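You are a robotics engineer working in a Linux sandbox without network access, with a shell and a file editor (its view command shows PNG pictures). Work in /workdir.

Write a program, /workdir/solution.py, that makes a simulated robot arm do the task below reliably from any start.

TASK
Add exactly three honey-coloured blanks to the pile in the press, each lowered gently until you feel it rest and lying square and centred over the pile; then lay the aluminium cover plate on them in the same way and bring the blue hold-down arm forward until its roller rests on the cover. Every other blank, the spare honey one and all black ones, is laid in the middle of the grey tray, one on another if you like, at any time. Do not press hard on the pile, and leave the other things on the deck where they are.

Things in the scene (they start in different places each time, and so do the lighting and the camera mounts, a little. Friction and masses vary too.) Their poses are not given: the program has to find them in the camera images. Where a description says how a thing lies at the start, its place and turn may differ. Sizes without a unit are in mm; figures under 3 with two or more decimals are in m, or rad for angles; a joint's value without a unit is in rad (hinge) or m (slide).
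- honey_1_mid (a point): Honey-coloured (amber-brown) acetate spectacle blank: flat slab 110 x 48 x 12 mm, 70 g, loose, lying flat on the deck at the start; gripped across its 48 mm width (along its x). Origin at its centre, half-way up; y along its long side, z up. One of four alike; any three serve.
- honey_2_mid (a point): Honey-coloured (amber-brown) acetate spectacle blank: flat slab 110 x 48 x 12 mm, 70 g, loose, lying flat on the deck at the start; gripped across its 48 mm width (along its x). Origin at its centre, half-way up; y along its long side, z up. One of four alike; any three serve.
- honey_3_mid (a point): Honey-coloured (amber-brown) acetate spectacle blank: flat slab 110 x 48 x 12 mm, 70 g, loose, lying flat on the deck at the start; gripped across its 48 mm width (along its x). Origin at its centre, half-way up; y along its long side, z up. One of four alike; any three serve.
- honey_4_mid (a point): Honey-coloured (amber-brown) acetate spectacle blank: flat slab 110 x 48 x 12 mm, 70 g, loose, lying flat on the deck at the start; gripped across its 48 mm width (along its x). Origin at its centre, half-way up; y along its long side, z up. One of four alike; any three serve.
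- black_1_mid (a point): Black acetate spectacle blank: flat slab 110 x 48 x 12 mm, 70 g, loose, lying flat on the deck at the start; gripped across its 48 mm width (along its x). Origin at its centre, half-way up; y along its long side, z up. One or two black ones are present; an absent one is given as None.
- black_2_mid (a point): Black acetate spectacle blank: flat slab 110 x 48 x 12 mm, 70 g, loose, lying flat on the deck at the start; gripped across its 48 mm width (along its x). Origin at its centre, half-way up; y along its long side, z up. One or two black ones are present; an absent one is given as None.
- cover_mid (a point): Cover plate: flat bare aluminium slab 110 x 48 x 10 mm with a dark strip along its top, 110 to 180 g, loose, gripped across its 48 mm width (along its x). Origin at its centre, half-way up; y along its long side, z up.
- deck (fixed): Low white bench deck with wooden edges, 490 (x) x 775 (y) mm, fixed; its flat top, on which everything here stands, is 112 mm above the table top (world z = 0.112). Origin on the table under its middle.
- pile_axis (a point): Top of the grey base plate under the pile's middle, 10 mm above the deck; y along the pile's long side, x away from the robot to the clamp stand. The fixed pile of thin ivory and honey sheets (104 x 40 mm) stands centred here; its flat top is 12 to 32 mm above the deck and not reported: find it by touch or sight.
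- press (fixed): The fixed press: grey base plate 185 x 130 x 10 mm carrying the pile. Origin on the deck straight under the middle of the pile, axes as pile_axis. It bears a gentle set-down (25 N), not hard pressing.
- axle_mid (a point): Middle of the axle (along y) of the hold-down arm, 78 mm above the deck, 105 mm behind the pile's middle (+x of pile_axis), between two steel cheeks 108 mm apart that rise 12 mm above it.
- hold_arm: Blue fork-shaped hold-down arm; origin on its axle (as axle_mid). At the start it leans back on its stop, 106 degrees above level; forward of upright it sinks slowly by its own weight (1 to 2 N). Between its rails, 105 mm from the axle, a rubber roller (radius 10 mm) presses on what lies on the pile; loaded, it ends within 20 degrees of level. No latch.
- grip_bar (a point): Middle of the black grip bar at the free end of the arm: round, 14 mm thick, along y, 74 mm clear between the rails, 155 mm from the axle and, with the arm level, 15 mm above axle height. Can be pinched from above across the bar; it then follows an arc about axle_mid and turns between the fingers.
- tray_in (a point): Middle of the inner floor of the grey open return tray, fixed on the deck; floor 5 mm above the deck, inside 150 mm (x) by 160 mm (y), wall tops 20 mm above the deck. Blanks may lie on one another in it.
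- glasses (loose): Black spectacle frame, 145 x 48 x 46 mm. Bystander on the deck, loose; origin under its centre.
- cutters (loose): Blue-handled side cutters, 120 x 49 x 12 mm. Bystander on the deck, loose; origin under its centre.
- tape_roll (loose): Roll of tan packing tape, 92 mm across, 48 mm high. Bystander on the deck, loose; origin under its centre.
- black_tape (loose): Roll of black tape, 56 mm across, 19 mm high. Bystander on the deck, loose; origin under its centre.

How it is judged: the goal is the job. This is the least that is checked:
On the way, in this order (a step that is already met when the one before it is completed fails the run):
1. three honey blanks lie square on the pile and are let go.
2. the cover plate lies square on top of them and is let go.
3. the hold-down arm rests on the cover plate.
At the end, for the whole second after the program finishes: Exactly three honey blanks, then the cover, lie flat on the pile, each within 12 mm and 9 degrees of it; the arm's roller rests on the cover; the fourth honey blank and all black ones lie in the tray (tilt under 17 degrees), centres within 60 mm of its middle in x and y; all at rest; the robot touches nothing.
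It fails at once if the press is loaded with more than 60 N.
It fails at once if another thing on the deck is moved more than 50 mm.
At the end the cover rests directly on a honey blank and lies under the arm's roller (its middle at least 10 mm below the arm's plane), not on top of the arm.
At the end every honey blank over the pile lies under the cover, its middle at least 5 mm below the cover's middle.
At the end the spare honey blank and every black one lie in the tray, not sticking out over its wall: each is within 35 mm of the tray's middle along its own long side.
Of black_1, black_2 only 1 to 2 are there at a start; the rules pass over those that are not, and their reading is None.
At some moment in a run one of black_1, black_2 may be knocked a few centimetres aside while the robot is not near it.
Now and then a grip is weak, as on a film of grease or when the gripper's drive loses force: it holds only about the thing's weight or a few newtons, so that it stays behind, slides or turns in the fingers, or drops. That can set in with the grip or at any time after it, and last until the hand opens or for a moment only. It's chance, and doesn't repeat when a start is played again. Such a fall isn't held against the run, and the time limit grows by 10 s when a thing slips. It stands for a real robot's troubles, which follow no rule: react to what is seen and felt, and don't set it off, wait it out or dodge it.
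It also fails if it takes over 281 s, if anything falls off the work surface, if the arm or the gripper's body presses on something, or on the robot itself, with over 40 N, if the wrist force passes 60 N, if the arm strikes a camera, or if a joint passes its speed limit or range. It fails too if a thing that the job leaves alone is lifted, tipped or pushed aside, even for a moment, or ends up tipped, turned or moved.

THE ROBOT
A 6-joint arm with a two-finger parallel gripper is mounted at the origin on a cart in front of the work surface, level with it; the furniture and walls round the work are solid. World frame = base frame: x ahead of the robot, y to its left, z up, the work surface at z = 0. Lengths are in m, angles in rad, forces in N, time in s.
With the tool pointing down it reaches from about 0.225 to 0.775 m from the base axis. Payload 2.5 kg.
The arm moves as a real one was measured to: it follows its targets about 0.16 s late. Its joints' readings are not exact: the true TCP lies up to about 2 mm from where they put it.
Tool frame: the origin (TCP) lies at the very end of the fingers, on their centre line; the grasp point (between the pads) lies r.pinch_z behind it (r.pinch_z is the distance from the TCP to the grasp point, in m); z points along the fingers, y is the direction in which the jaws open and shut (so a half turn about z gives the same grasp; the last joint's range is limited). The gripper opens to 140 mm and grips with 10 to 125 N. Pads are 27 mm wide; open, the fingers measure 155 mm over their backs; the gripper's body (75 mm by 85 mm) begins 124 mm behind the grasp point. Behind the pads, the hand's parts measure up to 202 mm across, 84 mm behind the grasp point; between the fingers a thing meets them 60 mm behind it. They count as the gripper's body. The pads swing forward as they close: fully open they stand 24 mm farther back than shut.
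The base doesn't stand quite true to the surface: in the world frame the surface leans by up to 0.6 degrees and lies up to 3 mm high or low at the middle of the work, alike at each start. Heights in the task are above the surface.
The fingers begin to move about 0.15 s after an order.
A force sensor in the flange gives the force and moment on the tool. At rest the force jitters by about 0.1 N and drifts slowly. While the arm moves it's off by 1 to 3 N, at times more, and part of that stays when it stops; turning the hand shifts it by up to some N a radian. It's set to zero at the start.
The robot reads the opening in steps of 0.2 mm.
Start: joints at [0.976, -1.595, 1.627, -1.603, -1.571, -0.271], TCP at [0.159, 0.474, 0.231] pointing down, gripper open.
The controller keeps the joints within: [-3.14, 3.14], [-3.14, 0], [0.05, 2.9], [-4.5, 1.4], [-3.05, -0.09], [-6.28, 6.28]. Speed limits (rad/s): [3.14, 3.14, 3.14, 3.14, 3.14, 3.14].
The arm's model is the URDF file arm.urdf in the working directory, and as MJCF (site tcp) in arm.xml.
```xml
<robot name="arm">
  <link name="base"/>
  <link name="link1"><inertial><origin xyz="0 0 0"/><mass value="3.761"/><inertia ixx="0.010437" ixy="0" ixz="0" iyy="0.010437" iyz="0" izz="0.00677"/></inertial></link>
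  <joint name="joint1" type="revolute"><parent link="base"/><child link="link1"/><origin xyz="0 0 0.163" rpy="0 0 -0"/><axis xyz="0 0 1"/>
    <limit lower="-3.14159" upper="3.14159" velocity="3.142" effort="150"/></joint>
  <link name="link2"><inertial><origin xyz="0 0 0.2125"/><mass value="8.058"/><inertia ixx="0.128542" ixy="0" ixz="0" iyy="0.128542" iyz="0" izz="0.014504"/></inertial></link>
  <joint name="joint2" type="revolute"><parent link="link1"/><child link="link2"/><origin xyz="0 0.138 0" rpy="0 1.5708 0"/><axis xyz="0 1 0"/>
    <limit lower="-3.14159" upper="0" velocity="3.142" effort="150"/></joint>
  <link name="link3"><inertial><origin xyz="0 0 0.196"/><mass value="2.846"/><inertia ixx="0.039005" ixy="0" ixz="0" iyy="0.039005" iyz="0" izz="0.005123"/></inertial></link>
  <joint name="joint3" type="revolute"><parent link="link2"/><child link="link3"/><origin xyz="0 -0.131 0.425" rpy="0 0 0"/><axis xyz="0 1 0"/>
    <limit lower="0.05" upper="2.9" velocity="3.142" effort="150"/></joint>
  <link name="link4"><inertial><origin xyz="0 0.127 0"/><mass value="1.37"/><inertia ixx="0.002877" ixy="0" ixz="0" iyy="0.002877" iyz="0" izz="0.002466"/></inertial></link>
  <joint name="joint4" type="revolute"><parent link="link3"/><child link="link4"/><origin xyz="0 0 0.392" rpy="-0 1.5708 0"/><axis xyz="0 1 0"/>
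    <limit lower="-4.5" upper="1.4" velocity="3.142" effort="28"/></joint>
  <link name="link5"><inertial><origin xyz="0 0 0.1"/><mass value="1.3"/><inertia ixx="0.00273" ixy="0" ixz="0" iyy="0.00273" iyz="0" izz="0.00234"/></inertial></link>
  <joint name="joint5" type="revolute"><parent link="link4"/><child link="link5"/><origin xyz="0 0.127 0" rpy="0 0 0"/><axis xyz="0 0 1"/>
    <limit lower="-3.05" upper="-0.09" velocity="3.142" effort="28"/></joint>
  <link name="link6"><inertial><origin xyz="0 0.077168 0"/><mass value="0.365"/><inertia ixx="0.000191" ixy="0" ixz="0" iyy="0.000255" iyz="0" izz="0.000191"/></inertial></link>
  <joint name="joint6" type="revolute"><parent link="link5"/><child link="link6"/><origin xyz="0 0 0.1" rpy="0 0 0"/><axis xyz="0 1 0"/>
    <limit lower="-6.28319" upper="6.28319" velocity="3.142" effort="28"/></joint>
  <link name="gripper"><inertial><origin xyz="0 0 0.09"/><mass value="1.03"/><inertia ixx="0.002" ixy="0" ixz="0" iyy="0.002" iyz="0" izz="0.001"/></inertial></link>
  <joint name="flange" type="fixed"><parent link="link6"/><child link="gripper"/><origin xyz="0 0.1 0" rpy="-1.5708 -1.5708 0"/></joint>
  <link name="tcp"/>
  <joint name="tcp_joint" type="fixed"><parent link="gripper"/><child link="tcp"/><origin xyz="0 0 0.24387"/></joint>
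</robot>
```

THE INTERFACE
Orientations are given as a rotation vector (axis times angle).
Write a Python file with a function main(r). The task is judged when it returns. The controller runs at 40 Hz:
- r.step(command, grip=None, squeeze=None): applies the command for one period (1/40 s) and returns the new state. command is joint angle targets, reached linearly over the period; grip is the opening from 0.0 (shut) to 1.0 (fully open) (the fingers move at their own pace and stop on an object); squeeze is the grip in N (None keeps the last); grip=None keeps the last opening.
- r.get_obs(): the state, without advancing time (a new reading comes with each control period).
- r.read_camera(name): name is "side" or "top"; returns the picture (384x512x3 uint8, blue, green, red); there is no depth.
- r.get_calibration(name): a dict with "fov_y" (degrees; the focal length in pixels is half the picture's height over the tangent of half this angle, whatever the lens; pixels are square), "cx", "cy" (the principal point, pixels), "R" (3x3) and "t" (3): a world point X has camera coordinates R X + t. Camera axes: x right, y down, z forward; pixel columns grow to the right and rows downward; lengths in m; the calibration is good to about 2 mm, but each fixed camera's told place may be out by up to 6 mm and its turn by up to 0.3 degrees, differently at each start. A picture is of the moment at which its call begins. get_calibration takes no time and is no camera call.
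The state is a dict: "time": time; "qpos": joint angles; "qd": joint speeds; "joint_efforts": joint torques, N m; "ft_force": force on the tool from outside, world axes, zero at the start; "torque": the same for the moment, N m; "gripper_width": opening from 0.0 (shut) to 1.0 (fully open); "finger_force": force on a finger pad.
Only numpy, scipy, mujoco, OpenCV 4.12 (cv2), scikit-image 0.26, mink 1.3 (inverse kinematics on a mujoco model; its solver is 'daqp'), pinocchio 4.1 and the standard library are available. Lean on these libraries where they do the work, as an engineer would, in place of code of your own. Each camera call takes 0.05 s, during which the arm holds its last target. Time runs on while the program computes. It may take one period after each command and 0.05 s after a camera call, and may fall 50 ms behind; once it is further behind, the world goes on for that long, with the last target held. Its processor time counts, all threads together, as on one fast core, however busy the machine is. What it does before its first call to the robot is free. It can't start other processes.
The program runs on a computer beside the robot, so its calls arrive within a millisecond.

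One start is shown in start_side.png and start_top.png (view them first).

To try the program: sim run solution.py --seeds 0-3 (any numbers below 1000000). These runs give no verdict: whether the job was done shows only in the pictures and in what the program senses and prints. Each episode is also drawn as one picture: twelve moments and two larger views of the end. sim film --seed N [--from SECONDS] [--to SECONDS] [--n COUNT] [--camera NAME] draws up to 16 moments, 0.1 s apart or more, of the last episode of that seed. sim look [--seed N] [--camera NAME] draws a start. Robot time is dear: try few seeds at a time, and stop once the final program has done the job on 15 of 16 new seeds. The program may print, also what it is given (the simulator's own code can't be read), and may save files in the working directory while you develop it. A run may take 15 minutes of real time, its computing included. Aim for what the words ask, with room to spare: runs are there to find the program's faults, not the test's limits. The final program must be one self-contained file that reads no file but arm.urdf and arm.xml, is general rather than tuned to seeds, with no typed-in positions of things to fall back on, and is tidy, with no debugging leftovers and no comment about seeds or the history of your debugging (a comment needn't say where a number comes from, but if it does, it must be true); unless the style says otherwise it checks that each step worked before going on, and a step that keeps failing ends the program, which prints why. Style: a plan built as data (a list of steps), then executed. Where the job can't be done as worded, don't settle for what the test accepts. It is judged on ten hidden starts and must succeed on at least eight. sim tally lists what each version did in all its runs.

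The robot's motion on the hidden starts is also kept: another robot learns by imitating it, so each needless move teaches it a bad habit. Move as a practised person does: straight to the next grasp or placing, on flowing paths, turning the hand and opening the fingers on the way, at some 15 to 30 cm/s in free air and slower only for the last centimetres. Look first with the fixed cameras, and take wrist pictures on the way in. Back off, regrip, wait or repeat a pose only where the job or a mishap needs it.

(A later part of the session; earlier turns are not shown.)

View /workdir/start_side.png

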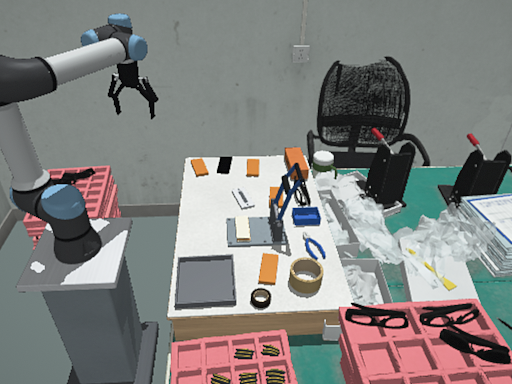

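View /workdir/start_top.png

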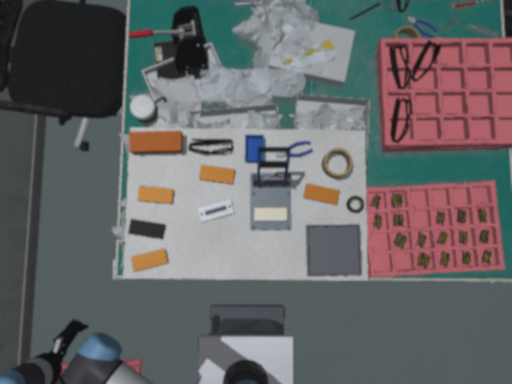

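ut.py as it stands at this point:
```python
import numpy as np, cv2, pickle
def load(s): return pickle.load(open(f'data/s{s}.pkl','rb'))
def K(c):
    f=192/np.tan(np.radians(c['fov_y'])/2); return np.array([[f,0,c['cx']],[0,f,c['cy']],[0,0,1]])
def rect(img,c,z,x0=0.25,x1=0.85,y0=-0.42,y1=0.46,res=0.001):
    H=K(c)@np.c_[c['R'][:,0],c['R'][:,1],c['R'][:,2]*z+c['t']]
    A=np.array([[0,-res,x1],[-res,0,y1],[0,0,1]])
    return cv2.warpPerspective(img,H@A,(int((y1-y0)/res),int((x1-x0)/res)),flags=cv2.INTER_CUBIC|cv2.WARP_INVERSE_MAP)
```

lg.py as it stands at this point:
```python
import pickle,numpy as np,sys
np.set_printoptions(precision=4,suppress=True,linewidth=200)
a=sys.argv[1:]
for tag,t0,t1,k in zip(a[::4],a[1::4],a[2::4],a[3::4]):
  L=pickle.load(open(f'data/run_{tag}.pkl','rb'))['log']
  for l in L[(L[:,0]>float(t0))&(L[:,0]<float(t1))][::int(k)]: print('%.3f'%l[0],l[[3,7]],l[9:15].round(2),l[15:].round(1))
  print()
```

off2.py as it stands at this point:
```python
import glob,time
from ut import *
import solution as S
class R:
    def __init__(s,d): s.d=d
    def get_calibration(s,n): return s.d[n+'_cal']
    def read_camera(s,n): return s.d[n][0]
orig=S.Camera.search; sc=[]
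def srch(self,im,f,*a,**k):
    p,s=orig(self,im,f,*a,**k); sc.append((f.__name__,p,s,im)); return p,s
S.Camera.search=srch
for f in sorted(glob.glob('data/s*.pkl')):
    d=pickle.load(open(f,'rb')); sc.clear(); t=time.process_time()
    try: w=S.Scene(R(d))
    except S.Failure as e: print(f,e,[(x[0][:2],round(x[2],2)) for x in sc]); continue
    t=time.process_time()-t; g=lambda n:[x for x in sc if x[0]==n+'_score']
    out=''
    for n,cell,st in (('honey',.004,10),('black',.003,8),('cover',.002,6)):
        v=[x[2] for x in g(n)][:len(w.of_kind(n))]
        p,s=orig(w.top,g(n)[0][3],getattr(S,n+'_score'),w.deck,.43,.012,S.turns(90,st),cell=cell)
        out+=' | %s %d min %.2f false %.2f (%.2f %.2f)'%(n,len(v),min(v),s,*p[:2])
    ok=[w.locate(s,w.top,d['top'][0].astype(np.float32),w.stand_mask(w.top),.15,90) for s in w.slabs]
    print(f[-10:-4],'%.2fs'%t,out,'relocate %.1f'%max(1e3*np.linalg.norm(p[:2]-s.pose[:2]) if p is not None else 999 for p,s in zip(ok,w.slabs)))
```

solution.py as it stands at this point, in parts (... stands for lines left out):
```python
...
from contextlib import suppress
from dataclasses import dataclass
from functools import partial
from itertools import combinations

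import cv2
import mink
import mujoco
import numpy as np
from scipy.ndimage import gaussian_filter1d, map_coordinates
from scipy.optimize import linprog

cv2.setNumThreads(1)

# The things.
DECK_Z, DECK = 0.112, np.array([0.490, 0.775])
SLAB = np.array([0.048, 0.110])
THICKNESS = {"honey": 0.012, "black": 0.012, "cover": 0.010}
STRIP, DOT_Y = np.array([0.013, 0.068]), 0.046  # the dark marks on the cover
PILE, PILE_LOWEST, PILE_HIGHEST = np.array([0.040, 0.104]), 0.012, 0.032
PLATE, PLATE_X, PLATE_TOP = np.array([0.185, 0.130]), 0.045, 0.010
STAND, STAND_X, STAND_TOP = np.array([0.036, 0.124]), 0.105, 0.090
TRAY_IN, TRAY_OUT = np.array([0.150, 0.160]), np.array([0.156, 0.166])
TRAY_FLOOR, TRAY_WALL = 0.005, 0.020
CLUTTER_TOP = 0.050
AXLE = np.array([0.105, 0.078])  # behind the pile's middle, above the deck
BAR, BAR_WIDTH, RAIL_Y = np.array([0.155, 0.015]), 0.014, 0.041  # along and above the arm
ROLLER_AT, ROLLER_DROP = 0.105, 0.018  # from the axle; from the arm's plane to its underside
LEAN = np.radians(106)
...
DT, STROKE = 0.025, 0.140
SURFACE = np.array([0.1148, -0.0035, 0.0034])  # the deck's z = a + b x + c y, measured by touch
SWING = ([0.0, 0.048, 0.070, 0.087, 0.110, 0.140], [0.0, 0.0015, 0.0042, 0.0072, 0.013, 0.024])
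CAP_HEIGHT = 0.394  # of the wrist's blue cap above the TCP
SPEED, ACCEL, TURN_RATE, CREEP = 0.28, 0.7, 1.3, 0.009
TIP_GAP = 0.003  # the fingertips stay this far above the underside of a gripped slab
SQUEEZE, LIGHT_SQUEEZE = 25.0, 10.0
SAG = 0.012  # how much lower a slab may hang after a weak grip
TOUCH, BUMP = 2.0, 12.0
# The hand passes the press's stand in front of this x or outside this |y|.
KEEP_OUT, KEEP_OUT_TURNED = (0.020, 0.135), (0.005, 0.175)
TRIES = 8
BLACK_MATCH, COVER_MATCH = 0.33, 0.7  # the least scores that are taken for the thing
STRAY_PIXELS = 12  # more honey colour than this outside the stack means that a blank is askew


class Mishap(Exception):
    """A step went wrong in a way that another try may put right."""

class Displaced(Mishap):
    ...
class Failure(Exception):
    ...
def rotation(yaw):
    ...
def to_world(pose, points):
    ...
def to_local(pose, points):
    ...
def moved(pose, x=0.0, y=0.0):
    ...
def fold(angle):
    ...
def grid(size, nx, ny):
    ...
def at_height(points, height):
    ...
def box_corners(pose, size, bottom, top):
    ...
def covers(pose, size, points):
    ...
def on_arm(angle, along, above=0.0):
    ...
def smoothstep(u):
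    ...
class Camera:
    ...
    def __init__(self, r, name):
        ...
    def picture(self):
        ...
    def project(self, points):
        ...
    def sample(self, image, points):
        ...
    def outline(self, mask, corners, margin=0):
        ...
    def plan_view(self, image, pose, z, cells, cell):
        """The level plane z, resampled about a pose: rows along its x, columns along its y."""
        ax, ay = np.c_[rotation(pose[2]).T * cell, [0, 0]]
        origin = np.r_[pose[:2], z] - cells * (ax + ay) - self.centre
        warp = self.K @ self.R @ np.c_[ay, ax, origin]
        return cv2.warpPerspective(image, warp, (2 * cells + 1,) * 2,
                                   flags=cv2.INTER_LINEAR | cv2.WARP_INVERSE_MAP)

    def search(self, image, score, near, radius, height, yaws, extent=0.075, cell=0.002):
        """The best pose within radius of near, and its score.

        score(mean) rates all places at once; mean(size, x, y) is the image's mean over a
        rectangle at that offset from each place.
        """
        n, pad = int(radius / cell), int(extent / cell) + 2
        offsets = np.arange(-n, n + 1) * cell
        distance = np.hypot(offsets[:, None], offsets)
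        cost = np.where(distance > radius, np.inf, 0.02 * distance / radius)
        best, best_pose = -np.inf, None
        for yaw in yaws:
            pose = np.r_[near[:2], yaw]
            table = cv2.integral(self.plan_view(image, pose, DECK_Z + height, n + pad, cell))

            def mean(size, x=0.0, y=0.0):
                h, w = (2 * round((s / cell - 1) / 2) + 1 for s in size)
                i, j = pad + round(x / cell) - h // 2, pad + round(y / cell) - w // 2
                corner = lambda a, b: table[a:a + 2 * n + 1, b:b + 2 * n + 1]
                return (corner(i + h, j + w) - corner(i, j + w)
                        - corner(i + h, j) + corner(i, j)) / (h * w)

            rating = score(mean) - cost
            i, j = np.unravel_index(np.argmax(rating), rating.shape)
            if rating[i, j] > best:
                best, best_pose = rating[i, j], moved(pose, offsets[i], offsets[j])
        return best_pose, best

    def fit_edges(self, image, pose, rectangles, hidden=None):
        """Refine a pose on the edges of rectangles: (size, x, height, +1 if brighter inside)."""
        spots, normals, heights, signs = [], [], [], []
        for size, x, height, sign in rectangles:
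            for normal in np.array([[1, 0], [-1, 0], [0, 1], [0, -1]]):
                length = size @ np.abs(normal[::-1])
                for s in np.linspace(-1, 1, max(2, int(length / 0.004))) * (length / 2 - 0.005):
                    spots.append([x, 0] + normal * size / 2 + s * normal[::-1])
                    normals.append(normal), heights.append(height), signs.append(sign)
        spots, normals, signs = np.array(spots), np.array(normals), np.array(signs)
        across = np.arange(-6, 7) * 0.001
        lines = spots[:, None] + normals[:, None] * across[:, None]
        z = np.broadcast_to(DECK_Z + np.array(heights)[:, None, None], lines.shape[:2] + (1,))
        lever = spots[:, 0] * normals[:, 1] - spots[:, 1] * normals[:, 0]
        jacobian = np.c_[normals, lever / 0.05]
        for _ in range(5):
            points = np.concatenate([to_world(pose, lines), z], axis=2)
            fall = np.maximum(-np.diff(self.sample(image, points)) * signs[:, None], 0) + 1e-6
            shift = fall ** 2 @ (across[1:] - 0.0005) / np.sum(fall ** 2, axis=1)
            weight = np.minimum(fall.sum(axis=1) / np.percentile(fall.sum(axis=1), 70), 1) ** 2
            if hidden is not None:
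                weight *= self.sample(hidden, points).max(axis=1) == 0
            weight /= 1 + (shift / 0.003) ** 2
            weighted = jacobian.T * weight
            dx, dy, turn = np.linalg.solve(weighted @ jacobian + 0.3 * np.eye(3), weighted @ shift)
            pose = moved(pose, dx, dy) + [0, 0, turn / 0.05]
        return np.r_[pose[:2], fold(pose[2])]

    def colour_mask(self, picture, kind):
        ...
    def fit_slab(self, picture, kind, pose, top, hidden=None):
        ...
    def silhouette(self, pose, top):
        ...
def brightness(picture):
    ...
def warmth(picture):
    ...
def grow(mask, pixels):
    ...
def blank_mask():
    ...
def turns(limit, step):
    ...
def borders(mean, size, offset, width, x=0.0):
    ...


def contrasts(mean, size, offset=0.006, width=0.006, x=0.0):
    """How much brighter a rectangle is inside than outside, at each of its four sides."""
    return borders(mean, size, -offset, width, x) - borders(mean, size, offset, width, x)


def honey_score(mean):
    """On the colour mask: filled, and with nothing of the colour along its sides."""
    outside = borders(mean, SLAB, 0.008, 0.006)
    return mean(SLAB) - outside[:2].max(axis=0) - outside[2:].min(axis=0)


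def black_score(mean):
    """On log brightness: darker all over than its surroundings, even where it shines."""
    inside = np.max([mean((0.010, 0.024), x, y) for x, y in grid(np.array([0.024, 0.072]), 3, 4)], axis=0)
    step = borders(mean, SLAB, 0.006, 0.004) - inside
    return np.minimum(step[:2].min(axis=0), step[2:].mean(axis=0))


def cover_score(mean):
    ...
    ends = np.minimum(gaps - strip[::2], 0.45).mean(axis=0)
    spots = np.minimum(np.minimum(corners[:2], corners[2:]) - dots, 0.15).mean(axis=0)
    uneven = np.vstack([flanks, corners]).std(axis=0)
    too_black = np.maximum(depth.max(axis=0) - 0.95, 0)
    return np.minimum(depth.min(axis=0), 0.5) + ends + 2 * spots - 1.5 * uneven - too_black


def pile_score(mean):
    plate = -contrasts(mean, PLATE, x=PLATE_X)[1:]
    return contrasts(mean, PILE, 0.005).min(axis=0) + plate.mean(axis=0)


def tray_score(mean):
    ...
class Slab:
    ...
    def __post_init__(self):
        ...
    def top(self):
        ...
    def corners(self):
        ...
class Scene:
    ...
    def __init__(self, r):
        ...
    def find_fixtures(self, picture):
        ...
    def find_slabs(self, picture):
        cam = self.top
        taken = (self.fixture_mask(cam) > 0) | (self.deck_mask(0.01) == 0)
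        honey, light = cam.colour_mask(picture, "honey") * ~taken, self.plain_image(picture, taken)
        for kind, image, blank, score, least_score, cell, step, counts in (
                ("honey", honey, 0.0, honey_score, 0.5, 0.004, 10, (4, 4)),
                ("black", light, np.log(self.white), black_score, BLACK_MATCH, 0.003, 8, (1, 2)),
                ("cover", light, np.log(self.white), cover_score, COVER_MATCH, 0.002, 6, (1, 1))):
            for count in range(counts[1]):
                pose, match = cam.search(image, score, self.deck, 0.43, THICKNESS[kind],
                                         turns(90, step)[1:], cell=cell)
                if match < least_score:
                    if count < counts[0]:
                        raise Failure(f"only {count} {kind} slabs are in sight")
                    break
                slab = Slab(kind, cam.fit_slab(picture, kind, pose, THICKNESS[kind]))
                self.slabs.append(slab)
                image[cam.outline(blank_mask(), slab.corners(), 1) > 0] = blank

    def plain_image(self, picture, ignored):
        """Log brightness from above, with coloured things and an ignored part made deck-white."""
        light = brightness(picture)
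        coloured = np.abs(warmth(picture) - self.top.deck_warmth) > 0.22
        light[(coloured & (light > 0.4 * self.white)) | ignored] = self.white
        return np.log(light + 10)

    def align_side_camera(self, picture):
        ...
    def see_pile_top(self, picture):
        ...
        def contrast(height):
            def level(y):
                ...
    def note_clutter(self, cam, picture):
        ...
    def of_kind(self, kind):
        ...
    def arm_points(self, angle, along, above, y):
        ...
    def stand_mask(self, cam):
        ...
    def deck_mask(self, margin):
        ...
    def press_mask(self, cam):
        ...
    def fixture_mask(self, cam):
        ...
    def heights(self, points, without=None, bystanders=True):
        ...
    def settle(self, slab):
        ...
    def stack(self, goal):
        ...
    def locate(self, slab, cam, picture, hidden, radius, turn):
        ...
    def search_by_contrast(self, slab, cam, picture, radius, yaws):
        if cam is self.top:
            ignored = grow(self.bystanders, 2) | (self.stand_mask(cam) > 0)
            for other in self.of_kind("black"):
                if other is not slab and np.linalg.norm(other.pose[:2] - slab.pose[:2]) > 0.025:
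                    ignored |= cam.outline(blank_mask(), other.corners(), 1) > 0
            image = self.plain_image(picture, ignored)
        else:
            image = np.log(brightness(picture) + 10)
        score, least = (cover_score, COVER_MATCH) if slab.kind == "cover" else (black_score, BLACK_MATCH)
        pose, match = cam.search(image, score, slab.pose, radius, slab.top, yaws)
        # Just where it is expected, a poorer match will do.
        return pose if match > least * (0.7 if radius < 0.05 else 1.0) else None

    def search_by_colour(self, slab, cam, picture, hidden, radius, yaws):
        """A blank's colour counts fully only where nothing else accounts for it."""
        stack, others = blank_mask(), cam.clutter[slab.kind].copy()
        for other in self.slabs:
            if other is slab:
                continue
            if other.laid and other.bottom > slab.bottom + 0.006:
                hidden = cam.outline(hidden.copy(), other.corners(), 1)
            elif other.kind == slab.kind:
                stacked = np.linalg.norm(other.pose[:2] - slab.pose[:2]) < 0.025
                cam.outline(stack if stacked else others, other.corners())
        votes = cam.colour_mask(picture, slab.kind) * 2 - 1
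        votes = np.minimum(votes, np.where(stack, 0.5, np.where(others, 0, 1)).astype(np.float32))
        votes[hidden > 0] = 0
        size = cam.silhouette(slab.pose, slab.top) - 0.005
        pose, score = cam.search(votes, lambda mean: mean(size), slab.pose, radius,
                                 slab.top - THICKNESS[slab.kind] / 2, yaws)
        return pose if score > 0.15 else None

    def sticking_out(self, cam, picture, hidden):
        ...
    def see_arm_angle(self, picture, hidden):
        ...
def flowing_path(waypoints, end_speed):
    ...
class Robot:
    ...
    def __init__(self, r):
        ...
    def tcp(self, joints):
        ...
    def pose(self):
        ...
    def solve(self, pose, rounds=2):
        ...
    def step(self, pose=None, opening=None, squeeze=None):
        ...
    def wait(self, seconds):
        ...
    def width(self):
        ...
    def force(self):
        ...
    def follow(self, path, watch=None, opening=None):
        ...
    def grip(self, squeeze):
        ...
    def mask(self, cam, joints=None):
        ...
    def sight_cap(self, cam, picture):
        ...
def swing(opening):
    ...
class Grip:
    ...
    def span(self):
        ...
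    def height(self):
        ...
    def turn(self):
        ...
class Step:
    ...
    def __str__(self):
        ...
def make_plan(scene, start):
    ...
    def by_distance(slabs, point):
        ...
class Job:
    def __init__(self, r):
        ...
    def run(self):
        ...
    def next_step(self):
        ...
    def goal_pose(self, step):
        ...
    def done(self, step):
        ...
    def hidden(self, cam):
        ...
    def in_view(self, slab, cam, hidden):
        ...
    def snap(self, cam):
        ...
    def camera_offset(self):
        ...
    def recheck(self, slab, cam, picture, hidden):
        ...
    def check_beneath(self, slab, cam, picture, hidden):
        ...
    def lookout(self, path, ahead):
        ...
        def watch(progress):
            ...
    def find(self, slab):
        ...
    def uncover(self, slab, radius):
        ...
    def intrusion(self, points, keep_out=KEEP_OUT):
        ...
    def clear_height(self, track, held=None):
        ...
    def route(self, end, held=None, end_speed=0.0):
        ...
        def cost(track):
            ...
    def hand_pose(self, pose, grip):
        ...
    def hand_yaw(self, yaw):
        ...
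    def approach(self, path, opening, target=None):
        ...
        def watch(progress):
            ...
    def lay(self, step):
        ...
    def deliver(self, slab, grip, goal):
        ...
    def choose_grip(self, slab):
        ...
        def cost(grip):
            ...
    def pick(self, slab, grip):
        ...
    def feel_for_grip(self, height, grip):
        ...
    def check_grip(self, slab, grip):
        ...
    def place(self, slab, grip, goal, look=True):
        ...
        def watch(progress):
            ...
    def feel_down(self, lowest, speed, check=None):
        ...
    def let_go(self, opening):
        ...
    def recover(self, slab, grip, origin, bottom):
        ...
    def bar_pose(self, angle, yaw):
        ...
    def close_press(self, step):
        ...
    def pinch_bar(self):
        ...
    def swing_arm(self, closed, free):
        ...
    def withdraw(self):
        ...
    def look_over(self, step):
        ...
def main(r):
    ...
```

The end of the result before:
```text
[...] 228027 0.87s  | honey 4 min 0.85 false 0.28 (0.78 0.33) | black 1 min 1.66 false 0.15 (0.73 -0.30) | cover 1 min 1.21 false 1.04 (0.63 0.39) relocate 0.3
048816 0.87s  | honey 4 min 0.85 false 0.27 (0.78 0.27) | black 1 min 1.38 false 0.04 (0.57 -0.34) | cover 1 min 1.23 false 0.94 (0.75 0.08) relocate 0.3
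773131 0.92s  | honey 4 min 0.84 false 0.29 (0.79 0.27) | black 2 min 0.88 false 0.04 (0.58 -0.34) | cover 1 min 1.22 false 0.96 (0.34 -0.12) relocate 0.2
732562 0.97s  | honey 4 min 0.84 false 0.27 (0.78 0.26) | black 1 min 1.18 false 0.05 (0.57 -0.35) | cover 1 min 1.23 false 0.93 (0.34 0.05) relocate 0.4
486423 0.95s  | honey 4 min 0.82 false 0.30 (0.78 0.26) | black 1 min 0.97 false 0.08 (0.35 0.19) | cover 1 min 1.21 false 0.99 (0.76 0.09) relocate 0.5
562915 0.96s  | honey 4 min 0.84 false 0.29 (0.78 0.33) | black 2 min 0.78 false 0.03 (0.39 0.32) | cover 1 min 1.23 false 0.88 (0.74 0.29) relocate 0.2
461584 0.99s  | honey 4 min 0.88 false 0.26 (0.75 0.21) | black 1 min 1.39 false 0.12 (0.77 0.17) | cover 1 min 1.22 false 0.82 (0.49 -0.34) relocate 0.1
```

```bash
cd /workdir; cat > off3.py <<'E'
import glob
from ut import *
import solution as S
from solution import DOT_Y
class R:
    def __init__(s,d): s.d=d
    def get_calibration(s,n): return s.d[n+'_cal']
    def read_camera(s,n): return s.d[n][0]
def parts(mean):
    thirds, dots_y = (-0.022, 0.0, 0.022), (-DOT_Y, DOT_Y)
    strip = np.array([mean((0.010, 0.018), 0, y) for y in thirds])
    flanks = np.array([mean((0.010, 0.018), x, y) for x in (-0.016, 0.016) for y in thirds])
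    corners = np.array([mean((0.006, 0.010), x, y) for x in (-0.012, 0.012) for y in dots_y])
    dots = np.array([mean((0.006, 0.006), 0, y) for y in dots_y])
    gaps = np.array([mean((0.006, 0.002), 0, y) for y in (-0.040, 0.040)])
    tips = np.array([mean((0.006, 0.006), 0, y) for y in (-0.028, 0.028)])
    depth = np.minimum(flanks[:3], flanks[3:]) - strip
    return depth, gaps-tips, np.minimum(corners[:2], corners[2:]) - dots, gaps-dots, np.vstack([flanks, corners]).std(axis=0)
def A(mean):
    d,e,sp,g,u=parts(mean); m=np.minimum
    return m(d,.45).mean(0)*.5+m(d,.45).min(0)*.5+m(e,.4).min(0)+2*m(sp,.15).min(0)+3*m(g,.05).min(0)-.5*u-np.maximum(d.max(0)-.9,0)
def B(mean):
    d,e,sp,g,u=parts(mean); m=np.minimum
    return m(d,.45).mean(0)+m(e,.4).mean(0)+2*m(sp,.15).mean(0)+4*m(g,.06).mean(0)-1.0*u-np.maximum(d.max(0)-.9,0)
rng=np.random.default_rng(0); res={}
for f in sorted(glob.glob('data/s*.pkl')):
    d=pickle.load(open(f,'rb')); w=S.Scene(R(d)); cam=w.top; c=w.slabs[-1]; pic=d['top'][0].astype(np.float32)
    if f.endswith('305394.pkl'): print(c.pose)
    taken=(w.fixture_mask(cam)>0)|(w.deck_mask(0.01)==0)
    light=S.brightness(pic); col=S.grow((np.abs(S.warmth(pic)-cam.deck_warmth)>0.22)&(light>0.4*w.white),1)
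    n,lab,st,_=cv2.connectedComponentsWithStats((light<0.45*w.white).astype(np.uint8)); big=st[:,2:4].max(1)>32; big[0]=0
    imgs={'plain':w.plain_image(pic,taken),'raw':np.log(light+10),'grown':np.log(np.where(S.grow(taken,1)|col|S.grow(big[lab],2),w.white,light).astype(np.float32)+10)}
    u,v=cam.project(S.at_height(c.pose[None,:2],.01))[0]; V,U=np.mgrid[:384,:512]
    for k,im in imgs.items():
        f_im=im.copy(); f_im[cam.outline(S.blank_mask(),c.corners(),2)>0]=np.log(w.white+10)
        for sc in (S.cover_score,A,B):
            t=cam.search(im,sc,c.pose,.01,.01,S.turns(90,6))[1]; fl=cam.search(f_im,sc,w.deck,.43,.01,S.turns(48,6))[1]
            sh=[]
            for j in range(4):
                a=rng.uniform(0,6.28); m=cv2.GaussianBlur((((U-u)*np.cos(a)+(V-v)*np.sin(a))>rng.uniform(-8,8)).astype(np.float32),(0,0),1)
                sh.append(cam.search(im-0.48*m,sc,c.pose,.01,.01,c.pose[2]+S.turns(6,6)+.03)[1])
            res.setdefault((k,sc.__name__),[]).append((t,fl,min(sh),np.median(sh)))
for k,v in res.items():
    v=np.array(v); print(k,'true min %.2f med %.2f | false max %.2f med %.2f | shadow min %.2f med %.2f'%(v[:,0].min(),np.median(v[:,0]),v[:,1].max(),np.median(v[:,1]),v[:,2].min(),np.median(v[:,3])))
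E
python3 off3.py
```

```text
[0.72428409 0.04949773 0.01928581]
('plain', 'cover_score') true min 0.98 med 1.24 | false max 1.05 med 0.96 | shadow min -0.08 med 0.81
('plain', 'A') true min 1.09 med 1.30 | false max 1.11 med 0.77 | shadow min 0.16 med 1.09
('plain', 'B') true min 1.21 med 1.38 | false max 1.21 med 0.98 | shadow min 0.48 med 1.12
('raw', 'cover_score') true min 0.86 med 1.24 | false max 1.01 med 0.93 | shadow min -0.18 med 0.75
('raw', 'A') true min 0.84 med 1.30 | false max 1.09 med 0.77 | shadow min 0.16 med 1.06
('raw', 'B') true min 1.08 med 1.38 | false max 1.17 med 0.97 | shadow min 0.30 med 1.10
('grown', 'cover_score') true min 0.14 med 1.24 | false max 1.03 med 0.92 | shadow min -0.46 med 0.84
('grown', 'A') true min 0.26 med 1.30 | false max 1.08 med 0.70 | shadow min -0.44 med 1.10
('grown', 'B') true min 0.38 med 1.38 | false max 1.17 med 0.82 | shadow min -0.25 med 1.11
```

```bash
cd /workdir; cat > off4.py <<'E'
exec(open('off3.py').read().split('rng=')[0])
S.cover_score=A
x,y=np.meshgrid(np.arange(-26,27)*.001,np.arange(-52,53)*.001,indexing='ij')
T=cv2.GaussianBlur((((abs(x)<=.0065)&(abs(y)<=.034))|(np.hypot(x,abs(y)-.046)<.0036)).astype(np.float32),(0,0),2.8)
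T=np.log(1-0.55*T)
def ncc(cam,im,p):
    pts=S.at_height(S.to_world(p,np.c_[x.ravel(),y.ravel()]),.01); v=cam.sample(im,pts).reshape(x.shape)
    g=lambda a:np.array(np.gradient(a))[:,8:-8:2,::2].ravel()
    a,b=g(v),g(T); return a@b/np.sqrt((a@a)*(b@b)), np.abs(a-b).sum()/np.abs(b).sum()
rng=np.random.default_rng(0); T_=[];F=[];SH=[];ims=[]
for f in sorted(glob.glob('data/s*.pkl')):
    d=pickle.load(open(f,'rb')); w=S.Scene(R(d)); cam=w.top; c=w.slabs[-1]; pic=d['top'][0].astype(np.float32)
    taken=(w.fixture_mask(cam)>0)|(w.deck_mask(0.01)==0)
    raw=np.log(S.brightness(pic)+10); im=w.plain_image(pic,taken); u,v=cam.project(S.at_height(c.pose[None,:2],.01))[0]; V,U=np.mgrid[:384,:512]
    T_.append((cam.search(im,A,c.pose,.01,.01,S.turns(90,6))[1],*ncc(cam,raw,c.pose)))
    for j in range(4):
        a=rng.uniform(0,6.28); m=cv2.GaussianBlur((((U-u)*np.cos(a)+(V-v)*np.sin(a))>rng.uniform(-8,8)).astype(np.float32),(0,0),1)
        SH.append((cam.search(im-0.48*m,A,c.pose,.01,.01,c.pose[2]+S.turns(6,6)+.03)[1],*ncc(cam,raw-.48*m,c.pose)))
    p=c.pose
    for j in range(3):
        im[cam.outline(S.blank_mask(),S.box_corners(p,np.array([.016,.1]),.01,.01),1)>0]=np.log(w.white+10)
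        p,s=cam.search(im,A,w.deck,.43,.01,S.turns(48,6)); p=cam.fit_slab(pic,'cover',p,.01)
        if np.linalg.norm(p[:2]-c.pose[:2])>.03: F.append((s,*ncc(cam,raw,p),*p[:2]))
np.set_printoptions(precision=2,suppress=True)
for n,v in (('true',T_),('shadow',SH),('false',F)): print(n);print(np.percentile(np.array(v)[:,:3],[0,5,50,95,100],axis=0).T)
F=np.array(F); print(F[np.argsort(-F[:,1])[:6]])
E
python3 off4.py
```

```text
true
[[1.1  1.2  1.3  1.3  1.3 ]
 [0.77 0.97 0.97 0.98 0.98]
 [0.32 0.33 0.37 0.5  1.02]]
shadow
[[0.25 0.53 1.11 1.21 1.3 ]
 [0.72 0.81 0.9  0.92 0.97]
 [0.37 0.48 0.55 0.69 1.23]]
false
[[0.62 0.63 0.73 0.91 1.11]
 [0.11 0.51 0.59 0.81 0.96]
 [0.39 0.69 0.88 1.44 1.89]]
[[1.08 0.96 0.39 0.4  0.31]
 [0.67 0.81 0.64 0.75 0.32]
 [0.76 0.81 0.65 0.75 0.28]
 [0.68 0.81 0.68 0.75 0.28]
 [0.67 0.81 0.68 0.74 0.32]
 [0.81 0.81 0.7  0.74 0.32]]
```

```bash
cd /workdir; python3 - <<'E'
s=open('solution.py').read()
def rep(a,b):
    global s
    assert s.count(a)==1,(s.count(a),a); s=s.replace(a,b)
def between(a,b,new):
    global s
    i=s.index(a); j=s.index(b,i); s=s[:i]+new+s[j:]
between("    def search(self","        n, pad =",'''    def search(self, *args, **kwargs):
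        return self.candidates(*args, **kwargs)[0]

    def candidates(self, image, score, near, radius, height, yaws, extent=0.075, cell=0.002, count=1):
        """The best few separate poses within radius of near, each with its score.

        score(mean) rates all places at once; mean(size, x, y) is the image's mean over a
        rectangle at that offset from each place.
        """
''')
rep("        best, best_pose = -np.inf, None\n","        peaks = []\n")
between("            i, j = np.unravel_index","    def fit_edges",'''            for _ in range(count):
                i, j = np.unravel_index(np.argmax(rating), rating.shape)
                peaks.append((moved(pose, offsets[i], offsets[j]), rating[i, j]))
                rating[max(i - 10, 0):i + 11, max(j - 10, 0):j + 11] = -np.inf
        best = []
        for pose, match in sorted(peaks, key=lambda peak: -peak[1]):
            if len(best) < count and all(np.linalg.norm(pose[:2] - p[:2]) > 0.02 for p, _ in best):
                best.append((pose, match))
        return best

    def search_cover(self, picture, image, near, radius, height):
        """The pose at which the cover's marks best match the picture, or None."""
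        x, y = np.meshgrid(np.arange(-20, 21) * 0.001, np.arange(-52, 53) * 0.001)
        marks = (abs(x) <= STRIP[0] / 2) & (abs(y) <= STRIP[1] / 2) | (np.hypot(x, abs(y) - DOT_Y) < 0.0036)
        pattern = np.ravel(np.gradient(-gaussian_filter(marks.astype(float), 2.8)))
        light = np.log(brightness(picture) + 10)
        best, best_pose = COVER_MATCH, None
        for pose, score in self.candidates(image, cover_score, near, radius, height,
                                           turns(90, 6)[1:], count=6):
            pose = self.fit_slab(picture, "cover", pose, height)
            seen = self.sample(light, at_height(to_world(pose, np.c_[x.ravel(), y.ravel()]), height))
            slopes = np.ravel(np.gradient(seen.reshape(x.shape)))
            match = slopes @ pattern / (np.linalg.norm(slopes) * np.linalg.norm(pattern) + 1e-9)
            if match + 0.25 * score > best:
                best, best_pose = match + 0.25 * score, pose
        return best_pose

''')
rep("import gaussian_filter1d,","import gaussian_filter, gaussian_filter1d,")
rep("= 0.33, 0.7  #","= 0.33, 0.95  #")
between("    thirds, dots_y","def pile_score",'''    def pair(size, x, y):
        return np.array([mean(size, x, y), mean(size, x, -y)])

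    thirds = (-0.022, 0.0, 0.022)
    strip = np.array([mean((0.010, 0.018), 0, y) for y in thirds])
    flanks = np.array([[mean((0.010, 0.018), x, y) for y in thirds] for x in (-0.016, 0.016)])
    depth = flanks.min(axis=0) - strip
    tips, dots = pair((0.006, 0.006), 0, 0.028), pair((0.006, 0.006), 0, DOT_Y)
    gaps = pair((0.006, 0.002), 0, 0.040)
    beside = np.minimum(*(pair((0.006, 0.010), x, DOT_Y) for x in (-0.012, 0.012)))
    ends = (np.minimum(gaps - tips, 0.4).min(axis=0) + 2 * np.minimum(beside - dots, 0.15).min(axis=0)
            + 3 * np.minimum(gaps - dots, 0.05).min(axis=0))
    too_black = np.maximum(depth.max(axis=0) - 0.9, 0)
    return np.minimum(depth, 0.45).mean(axis=0) + ends - 0.5 * flanks.std(axis=(0, 1)) - too_black


''')
between("        honey, light = cam.colour_mask","    def plain_image",'''        honey, light = cam.colour_mask(picture, "honey") * ~taken, self.plain_image(picture, taken)
        for kind, image, score, least, counts in (("honey", honey, honey_score, HONEY_MATCH, [4]),
                                                  ("black", light, black_score, BLACK_MATCH, [1, 2])):
            found = cam.candidates(image, score, self.deck, 0.43, THICKNESS[kind], turns(90, 7.5)[1:],
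                                   cell=0.003, count=max(counts))
            self.slabs += [Slab(kind, cam.fit_slab(picture, kind, pose, THICKNESS[kind]))
                           for pose, match in found if match > least]
            if len(self.of_kind(kind)) not in counts:
                raise Failure(f"only {len(self.of_kind(kind))} {kind} blanks are in sight")
        pose = cam.search_cover(picture, light, self.deck, 0.42, THICKNESS["cover"])
        if pose is None:
            raise Failure("the cover is not in sight")
        self.slabs.append(Slab("cover", pose))

''')
rep("BLACK_MATCH, COVER_MATCH = 0.33, 0.95  # the least scores that are taken for the thing","HONEY_MATCH, BLACK_MATCH, COVER_MATCH = 0.55, 0.33, 0.95  # the least scores that count")
# candidates closer than a slab's width are the same slab
rep("rating[max(i - 10, 0):i + 11, max(j - 10, 0):j + 11] = -np.inf","rating[max(i - apart, 0):i + apart, max(j - apart, 0):j + apart] = -np.inf")
rep("        peaks = []\n","        peaks, apart = [], int(0.045 / cell)\n")
rep("p[:2]) > 0.02 for p, _ in best","p[:2]) > 0.045 for p, _ in best")
between('''        score, least = (cover_score''','''    def search_by_colour''','''        if slab.kind == "cover" and radius > 0.05:
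            return cam.search_cover(picture, image, slab.pose, radius, slab.top)
        score, least = (cover_score, 0.55) if slab.kind == "cover" else (black_score, BLACK_MATCH)
        pose, match = cam.search(image, score, slab.pose, radius, slab.top, yaws)
        return pose if match > least else None

''')
open('solution.py','w').write(s)
E
cat > off2.py <<'E'
import glob,time
from ut import *
import solution as S
class R:
    def __init__(s,d): s.d=d
    def get_calibration(s,n): return s.d[n+'_cal']
    def read_camera(s,n): return s.d[n][0]
orig=S.Camera.candidates; sc={}
def srch(self,im,f,*a,**k):
    if f.__name__ in('honey_score','black_score') and f.__name__ not in sc: sc[f.__name__]=[round(float(m),2) for p,m in orig(self,im,f,*a,**{**k,'count':k['count']+1})]
    return orig(self,im,f,*a,**k)
for f in sorted(glob.glob('data/s*.pkl')):
    d=pickle.load(open(f,'rb')); sc.clear(); t=time.process_time(); S.Camera.candidates=orig
    w=S.Scene(R(d)); t=time.process_time()-t; S.Camera.candidates=srch; S.Scene(R(d)); S.Camera.candidates=orig
    ok=[w.locate(s,w.top,d['top'][0].astype(np.float32),w.stand_mask(w.top),.15,90) for s in w.slabs]
    print(f[-10:-4],'%.2fs'%t,sc['honey_score'][3:],sc['black_score'],w.slabs[-1].pose.round(3),'relocate %.1f'%max(1e3*np.linalg.norm(p[:2]-s.pose[:2]) if p is not None else 999 for p,s in zip(ok,w.slabs)))
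E
python3 off2.py
```

```text
ata/s0 1.20s [0.79, 0.51] [1.24, 1.17, 0.01] [0.414 0.312 0.055] relocate 0.5
ata/s1 1.08s [0.84, 0.51] [1.7, 1.59, 0.14] [0.59  0.176 0.19 ] relocate 0.4
ta/s10 0.99s [0.85, 0.52] [0.9, 0.05, 0.0] [0.432 0.296 0.25 ] relocate 0.3
ta/s11 0.99s [0.86, 0.52] [1.68, 1.62, 0.15] [ 0.492  0.143 -0.237] relocate 0.6
ata/s2 1.03s [0.86, 0.51] [1.28, 1.11, 0.09] [ 0.631  0.315 -0.181] relocate 0.4
ata/s3 0.97s [0.86, 0.52] [1.04, 0.02, 0.0] [ 0.604  0.314 -0.005] relocate 0.1
ata/s4 0.99s [0.85, 0.5] [1.43, 1.24, 0.04] [ 0.614 -0.231  0.217] relocate 0.2
ata/s5 0.91s [0.85, 0.52] [1.21, 1.19, 0.03] [ 0.63 -0.12  0.38] relocate 2.1
ata/s6 0.94s [0.83, 0.5] [0.92, 0.8, 0.05] [0.399 0.177 0.152] relocate 0.1
ata/s7 0.91s [0.86, 0.52] [1.23, 0.05, 0.0] [0.442 0.15  0.194] relocate 0.3
ata/s8 0.82s [0.85, 0.53] [1.05, 0.04, 0.02] [0.639 0.207 0.15 ] relocate 0.1
ata/s9 0.92s [0.86, 0.52] [1.19, 1.1, 0.05] [ 0.583 -0.224  0.009] relocate 0.1
887862 1.01s [0.85, 0.52] [0.88, 0.02, 0.01] [ 0.605  0.305 -0.123] relocate 1.2
312994 0.99s [0.82, 0.49] [0.83, 0.02, 0.0] [ 0.515  0.299 -0.04 ] relocate 0.2
225690 0.96s [0.85, 0.51] [1.18, 0.04, 0.01] [0.517 0.188 0.195] relocate 0.3
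183351 0.87s [0.84, 0.4] [1.3, 0.06, 0.02] [ 0.507  0.312 -0.283] relocate 0.4
046820 0.85s [0.84, 0.51] [1.41, 0.05, 0.02] [ 0.386  0.175 -0.03 ] relocate 0.8
305394 0.87s [0.85, 0.53] [1.21, 0.14, 0.13] [0.396 0.306 0.067] relocate 0.5
937616 0.91s [0.85, 0.51] [1.08, 0.04, 0.01] [ 0.515  0.323 -0.138] relocate 0.2
746957 0.92s [0.86, 0.53] [1.46, 0.04, 0.03] [ 0.533  0.2   -0.397] relocate 0.3
096358 1.00s [0.86, 0.52] [1.53, 1.51, 0.12] [0.626 0.16  0.413] relocate 0.5
224809 0.97s [0.85, 0.52] [1.22, 0.05, 0.0] [ 0.395  0.308 -0.14 ] relocate 0.4
452725 0.92s [0.84, 0.5] [1.3, 0.05, 0.01] [ 0.599 -0.24  -0.187] relocate 1.5
806713 0.97s [0.85, 0.42] [1.38, 1.32, 0.11] [ 0.602 -0.185 -0.002] relocate 0.5
154652 0.92s [0.83, 0.51] [0.83, 0.02, 0.01] [ 0.483  0.153 -0.135] relocate 0.3
854258 1.04s [0.86, 0.53] [1.51, 1.5, 0.05] [0.602 0.327 0.355] relocate 0.1
798241 1.00s [0.85, 0.52] [1.11, 1.06, 0.04] [0.525 0.149 0.134] relocate 0.2
413583 1.01s [0.82, 0.53] [0.6, 0.03, -0.0] [0.393 0.303 0.195] relocate 0.2
292972 0.98s [0.82, 0.47] [0.96, 0.05, -0.0] [0.526 0.321 0.123] relocate 0.1
228027 0.96s [0.85, 0.52] [1.56, 0.13, 0.12] [0.619 0.322 0.186] relocate 0.3
048816 0.96s [0.85, 0.52] [1.42, 0.05, 0.01] [ 0.647 -0.179 -0.115] relocate 0.2
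773131 1.01s [0.85, 0.5] [1.13, 0.88, 0.03] [0.397 0.317 0.012] relocate 0.2
732562 1.00s [0.85, 0.51] [1.22, 0.05, 0.01] [ 0.411  0.161 -0.055] relocate 0.3
486423 0.95s [0.82, 0.5] [0.97, 0.1, 0.02] [0.515 0.305 0.112] relocate 0.4
562915 1.02s [0.83, 0.49] [1.07, 0.81, 0.03] [0.395 0.139 0.344] relocate 0.2
461584 1.11s [0.89, 0.54] [1.37, 0.12, 0.08] [ 0.6    0.298 -0.097] relocate 0.0
```

```bash
cd /workdir; sed -i 's/= 0.55, 0.33, 0.95/= 0.62, 0.33, 0.95/' solution.py; awk 'length>110{print FILENAME":"FNR": "length}' solution.py; cat solution.py tail.py > dev.py; sim run dev.py --seeds 20-25 | grep -v "place .* bottom [0-9.]*  off" | awk '!/locate .*laid.* sc (0\.[4-9]|1\.).*\(-?[0-2]\.[0-9] -?[0-2]\.[0-9] /'
```

```text
solution.py:948: 114
solution.py:994: 113
solution.py:1122: 114
solution.py:1214: 112
seed 20: ran (43.45 s, 0.88 s of it while the program computed)
  peaks (forces smoothed over 0.04 s; joint_speed as a share of its limit): {'wrist_N': 9.66, 'joint_speed': 0.38}
  printed:
      8.88 locate black laid top r0.04 sc 0.22 (-0.3 -2.8 0.7d)
     11.93 locate black laid top r0.04 sc 0.15 (0.1 1.3 -0.1d)
     40.88 swing_arm expected 6.5 got 6.3
     42.00 see_arm_angle 7
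    done
    tag 714938453 12
    weak [] pile seen 24 felt 25.8 maxF 16.8
    final [('black', '(-0.0 -1.6 0.7d)', ''), ('honey', '(-1.1 -3.0 1.7d)', ''), ('honey', '(0.2 -1.0 0.6d)', ''), ('honey', '(0.1 -0.9 1.3d)', ''), ('honey', '(-0.2 -0.9 1.4d)', ''), ('cover', '(0.1 -0.0 0.0d)', '')]
seed 21: ran (43.4 s, 0.9 s of it while the program computed)
  peaks (forces smoothed over 0.04 s; joint_speed as a share of its limit): {'wrist_N': 11.25, 'joint_speed': 0.34}
  printed:
      7.67 locate black laid top r0.04 sc 0.92 (4.4 -1.8 1.5d)
     40.80 swing_arm expected 9.2 got 7.9
     41.95 see_arm_angle 9
     42.00 locate honey laid top r0.04 sc 0.99 (-6.8 -9.2 -0.3d)
    done
    tag 714786843 13
    weak [] pile seen 30 felt 30.6 maxF 16.5
    final [('black', '(4.5 -1.8 1.3d)', ''), ('honey', '(-6.1 -11.7 0.0d)', ''), ('honey', '(-0.6 -2.1 0.6d)', ''), ('honey', '(-0.8 -2.0 0.2d)', ''), ('honey', '(-0.1 -2.2 0.5d)', ''), ('cover', '(0.1 -0.0 0.0d)', '')]
seed 22: ran (47.77 s, 0.99 s of it while the program computed)
  peaks (forces smoothed over 0.04 s; joint_speed as a share of its limit): {'wrist_N': 10.52, 'joint_speed': 0.45}
  printed:
      7.99 locate black laid top r0.04 sc 0.93 (3.2 1.4 1.0d)
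     15.37 locate black laid side r0.04 sc 0.52 (0.8 -5.6 0.4d)
     17.14 locate black laid side r0.04 sc 0.50 (1.2 -4.0 1.3d)
     45.19 swing_arm expected 0.2 got -0.6
     46.32 see_arm_angle 2
    done
    tag 772290224 15
    weak [] pile seen 13 felt 14.3 maxF 15.9
    final [('black', '(3.4 0.7 0.9d)', ''), ('black', '(0.2 -0.2 0.0d)', ''), ('honey', '(0.5 0.1 0.3d)', ''), ('honey', '(0.3 -1.1 0.1d)', ''), ('honey', '(0.2 -0.8 -0.3d)', ''), ('honey', '(0.4 -0.8 0.6d)', ''), ('cover', '(0.2 -0.1 0.0d)', '')]
seed 23: ran (44.98 s, 1.05 s of it while the program computed)
  peaks (forces smoothed over 0.04 s; joint_speed as a share of its limit): {'wrist_N': 8.5, 'joint_speed': 0.45}
  printed:
      8.61 locate black laid side r0.04 sc 0.92 (3.1 -0.2 1.1d)
     10.46 locate black laid side r0.04 sc 0.92 (3.2 0.3 0.9d)
     29.58 locate honey laid side r0.02 sc 0.51 (2.2 -5.0 1.3d)
    31.6 s, lay cover in the press: it slipped from the fingers
     33.08 locate cover  top r0.15 sc 0.51 (3.1 -0.2 0.2d)
     42.40 swing_arm expected 6.7 got 5.9
     43.52 see_arm_angle 7
     43.58 locate honey laid top r0.04 sc 1.00 (-8.4 -0.4 0.1d)
    done
    tag 834233828 11
    weak [] pile seen 24 felt 26.2 maxF 14.8
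    final [('black', '(0.1 -0.1 0.0d)', ''), ('honey', '(-7.3 1.1 0.2d)', ''), ('honey', '(1.4 -0.7 1.1d)', ''), ('honey', '(1.5 -1.0 0.5d)', ''), ('honey', '(-0.0 -1.7 0.2d)', ''), ('cover', '(0.1 -0.0 0.0d)', '')]
seed 24: ran (47.8 s, 1.0 s of it while the program computed)
  peaks (forces smoothed over 0.04 s; joint_speed as a share of its limit): {'wrist_N': 9.62, 'joint_speed': 0.37}
  printed:
     21.00 place honey bottom 27.0 WEAK off [-4.8  9.1]
     27.15 place honey bottom 39.0 WEAK off [-4.8  9.3]
     34.05 place honey bottom 51.0 WEAK off [-5.6  9.4]
     41.38 locate cover laid side r0.02 sc 1.19 (-0.1 3.2 -0.0d)
     45.23 swing_arm expected 7.0 got 5.8
     46.35 see_arm_angle 8
     46.40 locate honey laid top r0.04 sc 0.99 (-8.8 2.2 -0.1d)
    done
    tag 734323105 13
    weak [(16.9, 20.98, 11.5), (26.73, 27.12, 5.4), (31.23, 31.27, 6.3)] pile seen 27 felt 26.8 maxF 17.6
    final [('black', '(1.3 -0.3 0.0d)', ''), ('honey', '(-8.6 2.5 -0.1d)', ''), ('honey', '(-0.8 0.1 0.9d)', ''), ('honey', '(-0.9 -1.4 0.8d)', ''), ('honey', '(-0.2 -1.2 0.9d)', ''), ('cover', '(0.1 -0.1 0.0d)', '')]
seed 25: ran (46.71 s, 0.93 s of it while the program computed)
  peaks (forces smoothed over 0.04 s; joint_speed as a share of its limit): {'wrist_N': 9.77, 'joint_speed': 0.37}
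  printed:
     13.68 locate black laid side r0.04 sc 0.53 (-2.7 -6.1 0.4d)
     15.58 locate black laid side r0.04 sc 0.53 (-1.9 -6.3 0.9d)
     44.13 swing_arm expected 0.9 got 1.0
     45.26 see_arm_angle 1
    done
    tag 399761276 15
    weak [] pile seen 13 felt 15.5 maxF 15.9
    final [('black', '(0.9 1.2 0.7d)', ''), ('black', '(0.2 -0.2 0.0d)', ''), ('honey', '(0.2 -0.6 -0.3d)', ''), ('honey', '(-0.4 0.1 0.5d)', ''), ('honey', '(0.1 -0.3 1.2d)', ''), ('honey', '(-0.2 0.5 0.8d)', ''), ('cover', '(0.2 -0.1 0.0d)', '')]
seed 20 drawn, picture: /workdir/pics/film_60_20.png
seed 21 drawn, picture: /workdir/pics/film_60_21.png
seed 22 drawn, picture: /workdir/pics/film_60_22.png
seed 23 drawn, picture: /workdir/pics/film_60_23.png
seed 24 drawn, picture: /workdir/pics/film_60_24.png
seed 25 drawn, picture: /workdir/pics/film_60_25.png
6 run
```

```bash
cd /workdir; python3 lg.py 834233828 30.6 31.4 1; python3 - <<'E'
from ut import *
import solution as S
d=pickle.load(open('data/run_714938453.pkl','rb'))
class R:
    def get_calibration(s,n): return d[n+'_cal']
    def read_camera(s,n): return [p for p in d['pics'] if p[0]==n][0][2]
w=S.Scene(R()); b=w.of_kind('black')[0]; b.pose=w.tray.copy(); b.bottom=.005; r=[]
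for n,o,im in d['pics']:
    if 8.5<o['time']<12.5:
        cam=getattr(w,n); pic=im.astype(np.float32); p=w.search_by_contrast(b,cam,pic,.038,b.pose[2]+S.turns(24,6)); print(n,o['time'],None if p is None else (p-b.pose).round(3), cam.search(np.log(S.brightness(pic)+10),S.black_score,b.pose,.03,.017,[b.pose[2]])[1])
        u,v=cam.project(S.at_height(w.tray[None,:2],0))[0].astype(int); r.append(cv2.resize(im[v-45:v+45,u-45:u+45],None,fx=4,fy=4))
cv2.imwrite('pics/a.png',np.hstack(r))
E
```

View /workdir/pics/a.png

```text
30.608 [0.0015 0.0018] [-1.48  2.04  3.21 -0.    0.14 -0.06] [46.5 25.6]
30.633 [0.002  0.0018] [-1.1   1.83  3.57 -0.02  0.17 -0.07] [46.5 25.7]
30.658 [0.0024 0.0018] [-1.25  1.94  3.27 -0.03  0.12 -0.05] [46.5 25.6]
30.683 [0.0035 0.0019] [-0.43  1.74  1.39 -0.   -0.1  -0.07] [46.5 25.5]
30.708 [0.005  0.0019] [-1.15  2.19 -0.29 -0.01 -0.06 -0.07] [46.5 25.3]
30.733 [0.0069 0.002 ] [-0.84  1.56 -1.58 -0.01  0.03 -0.05] [46.5 25.3]
30.758 [0.0093 0.0023] [-0.75  1.46 -1.8  -0.02  0.01 -0.05] [46.5 25.3]
30.783 [0.0121 0.0029] [-0.9   1.56 -1.72  0.    0.03 -0.06] [46.9 20. ]
30.808 [0.0154 0.0038] [-1.45  1.55 -1.67  0.    0.01 -0.05] [47.2 12.6]
30.833 [0.0191 0.0052] [-1.63  1.47 -2.22 -0.02  0.01 -0.06] [47.2 11.5]
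30.858 [0.0232 0.0069] [-1.31  1.31 -2.08 -0.02 -0.02 -0.07] [47.2  9.9]
30.883 [0.0278 0.009 ] [-4.2   2.09 -2.33  0.04  0.46 -0.05] [46.3  0. ]
30.908 [0.0327 0.0115] [-1.48  1.73 -1.89 -0.01  0.02 -0.06] [36.7  0. ]
30.933 [0.0382 0.0144] [-0.5   0.97 -1.47 -0.   -0.01 -0.05] [26.5  0. ]
30.958 [0.0435 0.0178] [-0.33  1.65 -1.08 -0.01 -0.04 -0.05] [16.4  0. ]
30.983 [0.0485 0.0215] [-0.41  0.8  -1.7  -0.   -0.05 -0.05] [6.2 0. ]
31.008 [0.0531 0.0256] [-0.6   0.23 -1.94 -0.02 -0.04 -0.05] [1.1 0. ]
31.033 [0.0571 0.03  ] [-1.17  1.6  -0.91  0.02 -0.06 -0.05] [0.2 0. ]
31.058 [0.0603 0.0346] [-0.64  1.64 -0.94  0.01 -0.04 -0.07] [0. 0.]
31.083 [0.0629 0.0392] [-1.15  1.28 -0.3   0.01 -0.05 -0.05] [0. 0.]
31.108 [0.0648 0.0436] [-0.1   1.39 -0.28  0.02 -0.04 -0.05] [0. 0.]
31.133 [0.0663 0.0478] [ 0.06  1.29  0.01 -0.01 -0.05 -0.06] [0. 0.]
31.158 [0.0673 0.0517] [-0.29  1.91  0.81 -0.02 -0.02 -0.05] [0. 0.]
31.183 [0.0678 0.055 ] [ 0.07  1.61  0.63 -0.02  0.01 -0.05] [0. 0.]
31.208 [0.0678 0.058 ] [-1.02  1.8   0.59 -0.01  0.01 -0.05] [0. 0.]
31.233 [0.0678 0.0604] [-0.87  1.3   0.35 -0.03  0.01 -0.03] [0. 0.]
31.258 [0.0678 0.0623] [-0.88  1.86  0.39 -0.03  0.01 -0.06] [0. 0.]
31.283 [0.0678 0.0638] [-0.84  1.92  0.05 -0.03 -0.   -0.05] [0. 0.]
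31.308 [0.0678 0.065 ] [-0.98  1.46  0.01 -0.03  0.   -0.06] [0. 0.]
31.333 [0.0678 0.0658] [-1.    1.4  -0.14 -0.02  0.01 -0.04] [0. 0.]
31.358 [0.0678 0.0663] [-0.64  1.85 -0.24 -0.03  0.02 -0.04] [0. 0.]
31.383 [0.0678 0.0668] [-0.79  1.93 -0.05 -0.03 -0.   -0.04] [4. 0.]

top 8.825 None 0.28649193398352363
top 11.875 None 0.2721124908694701
```

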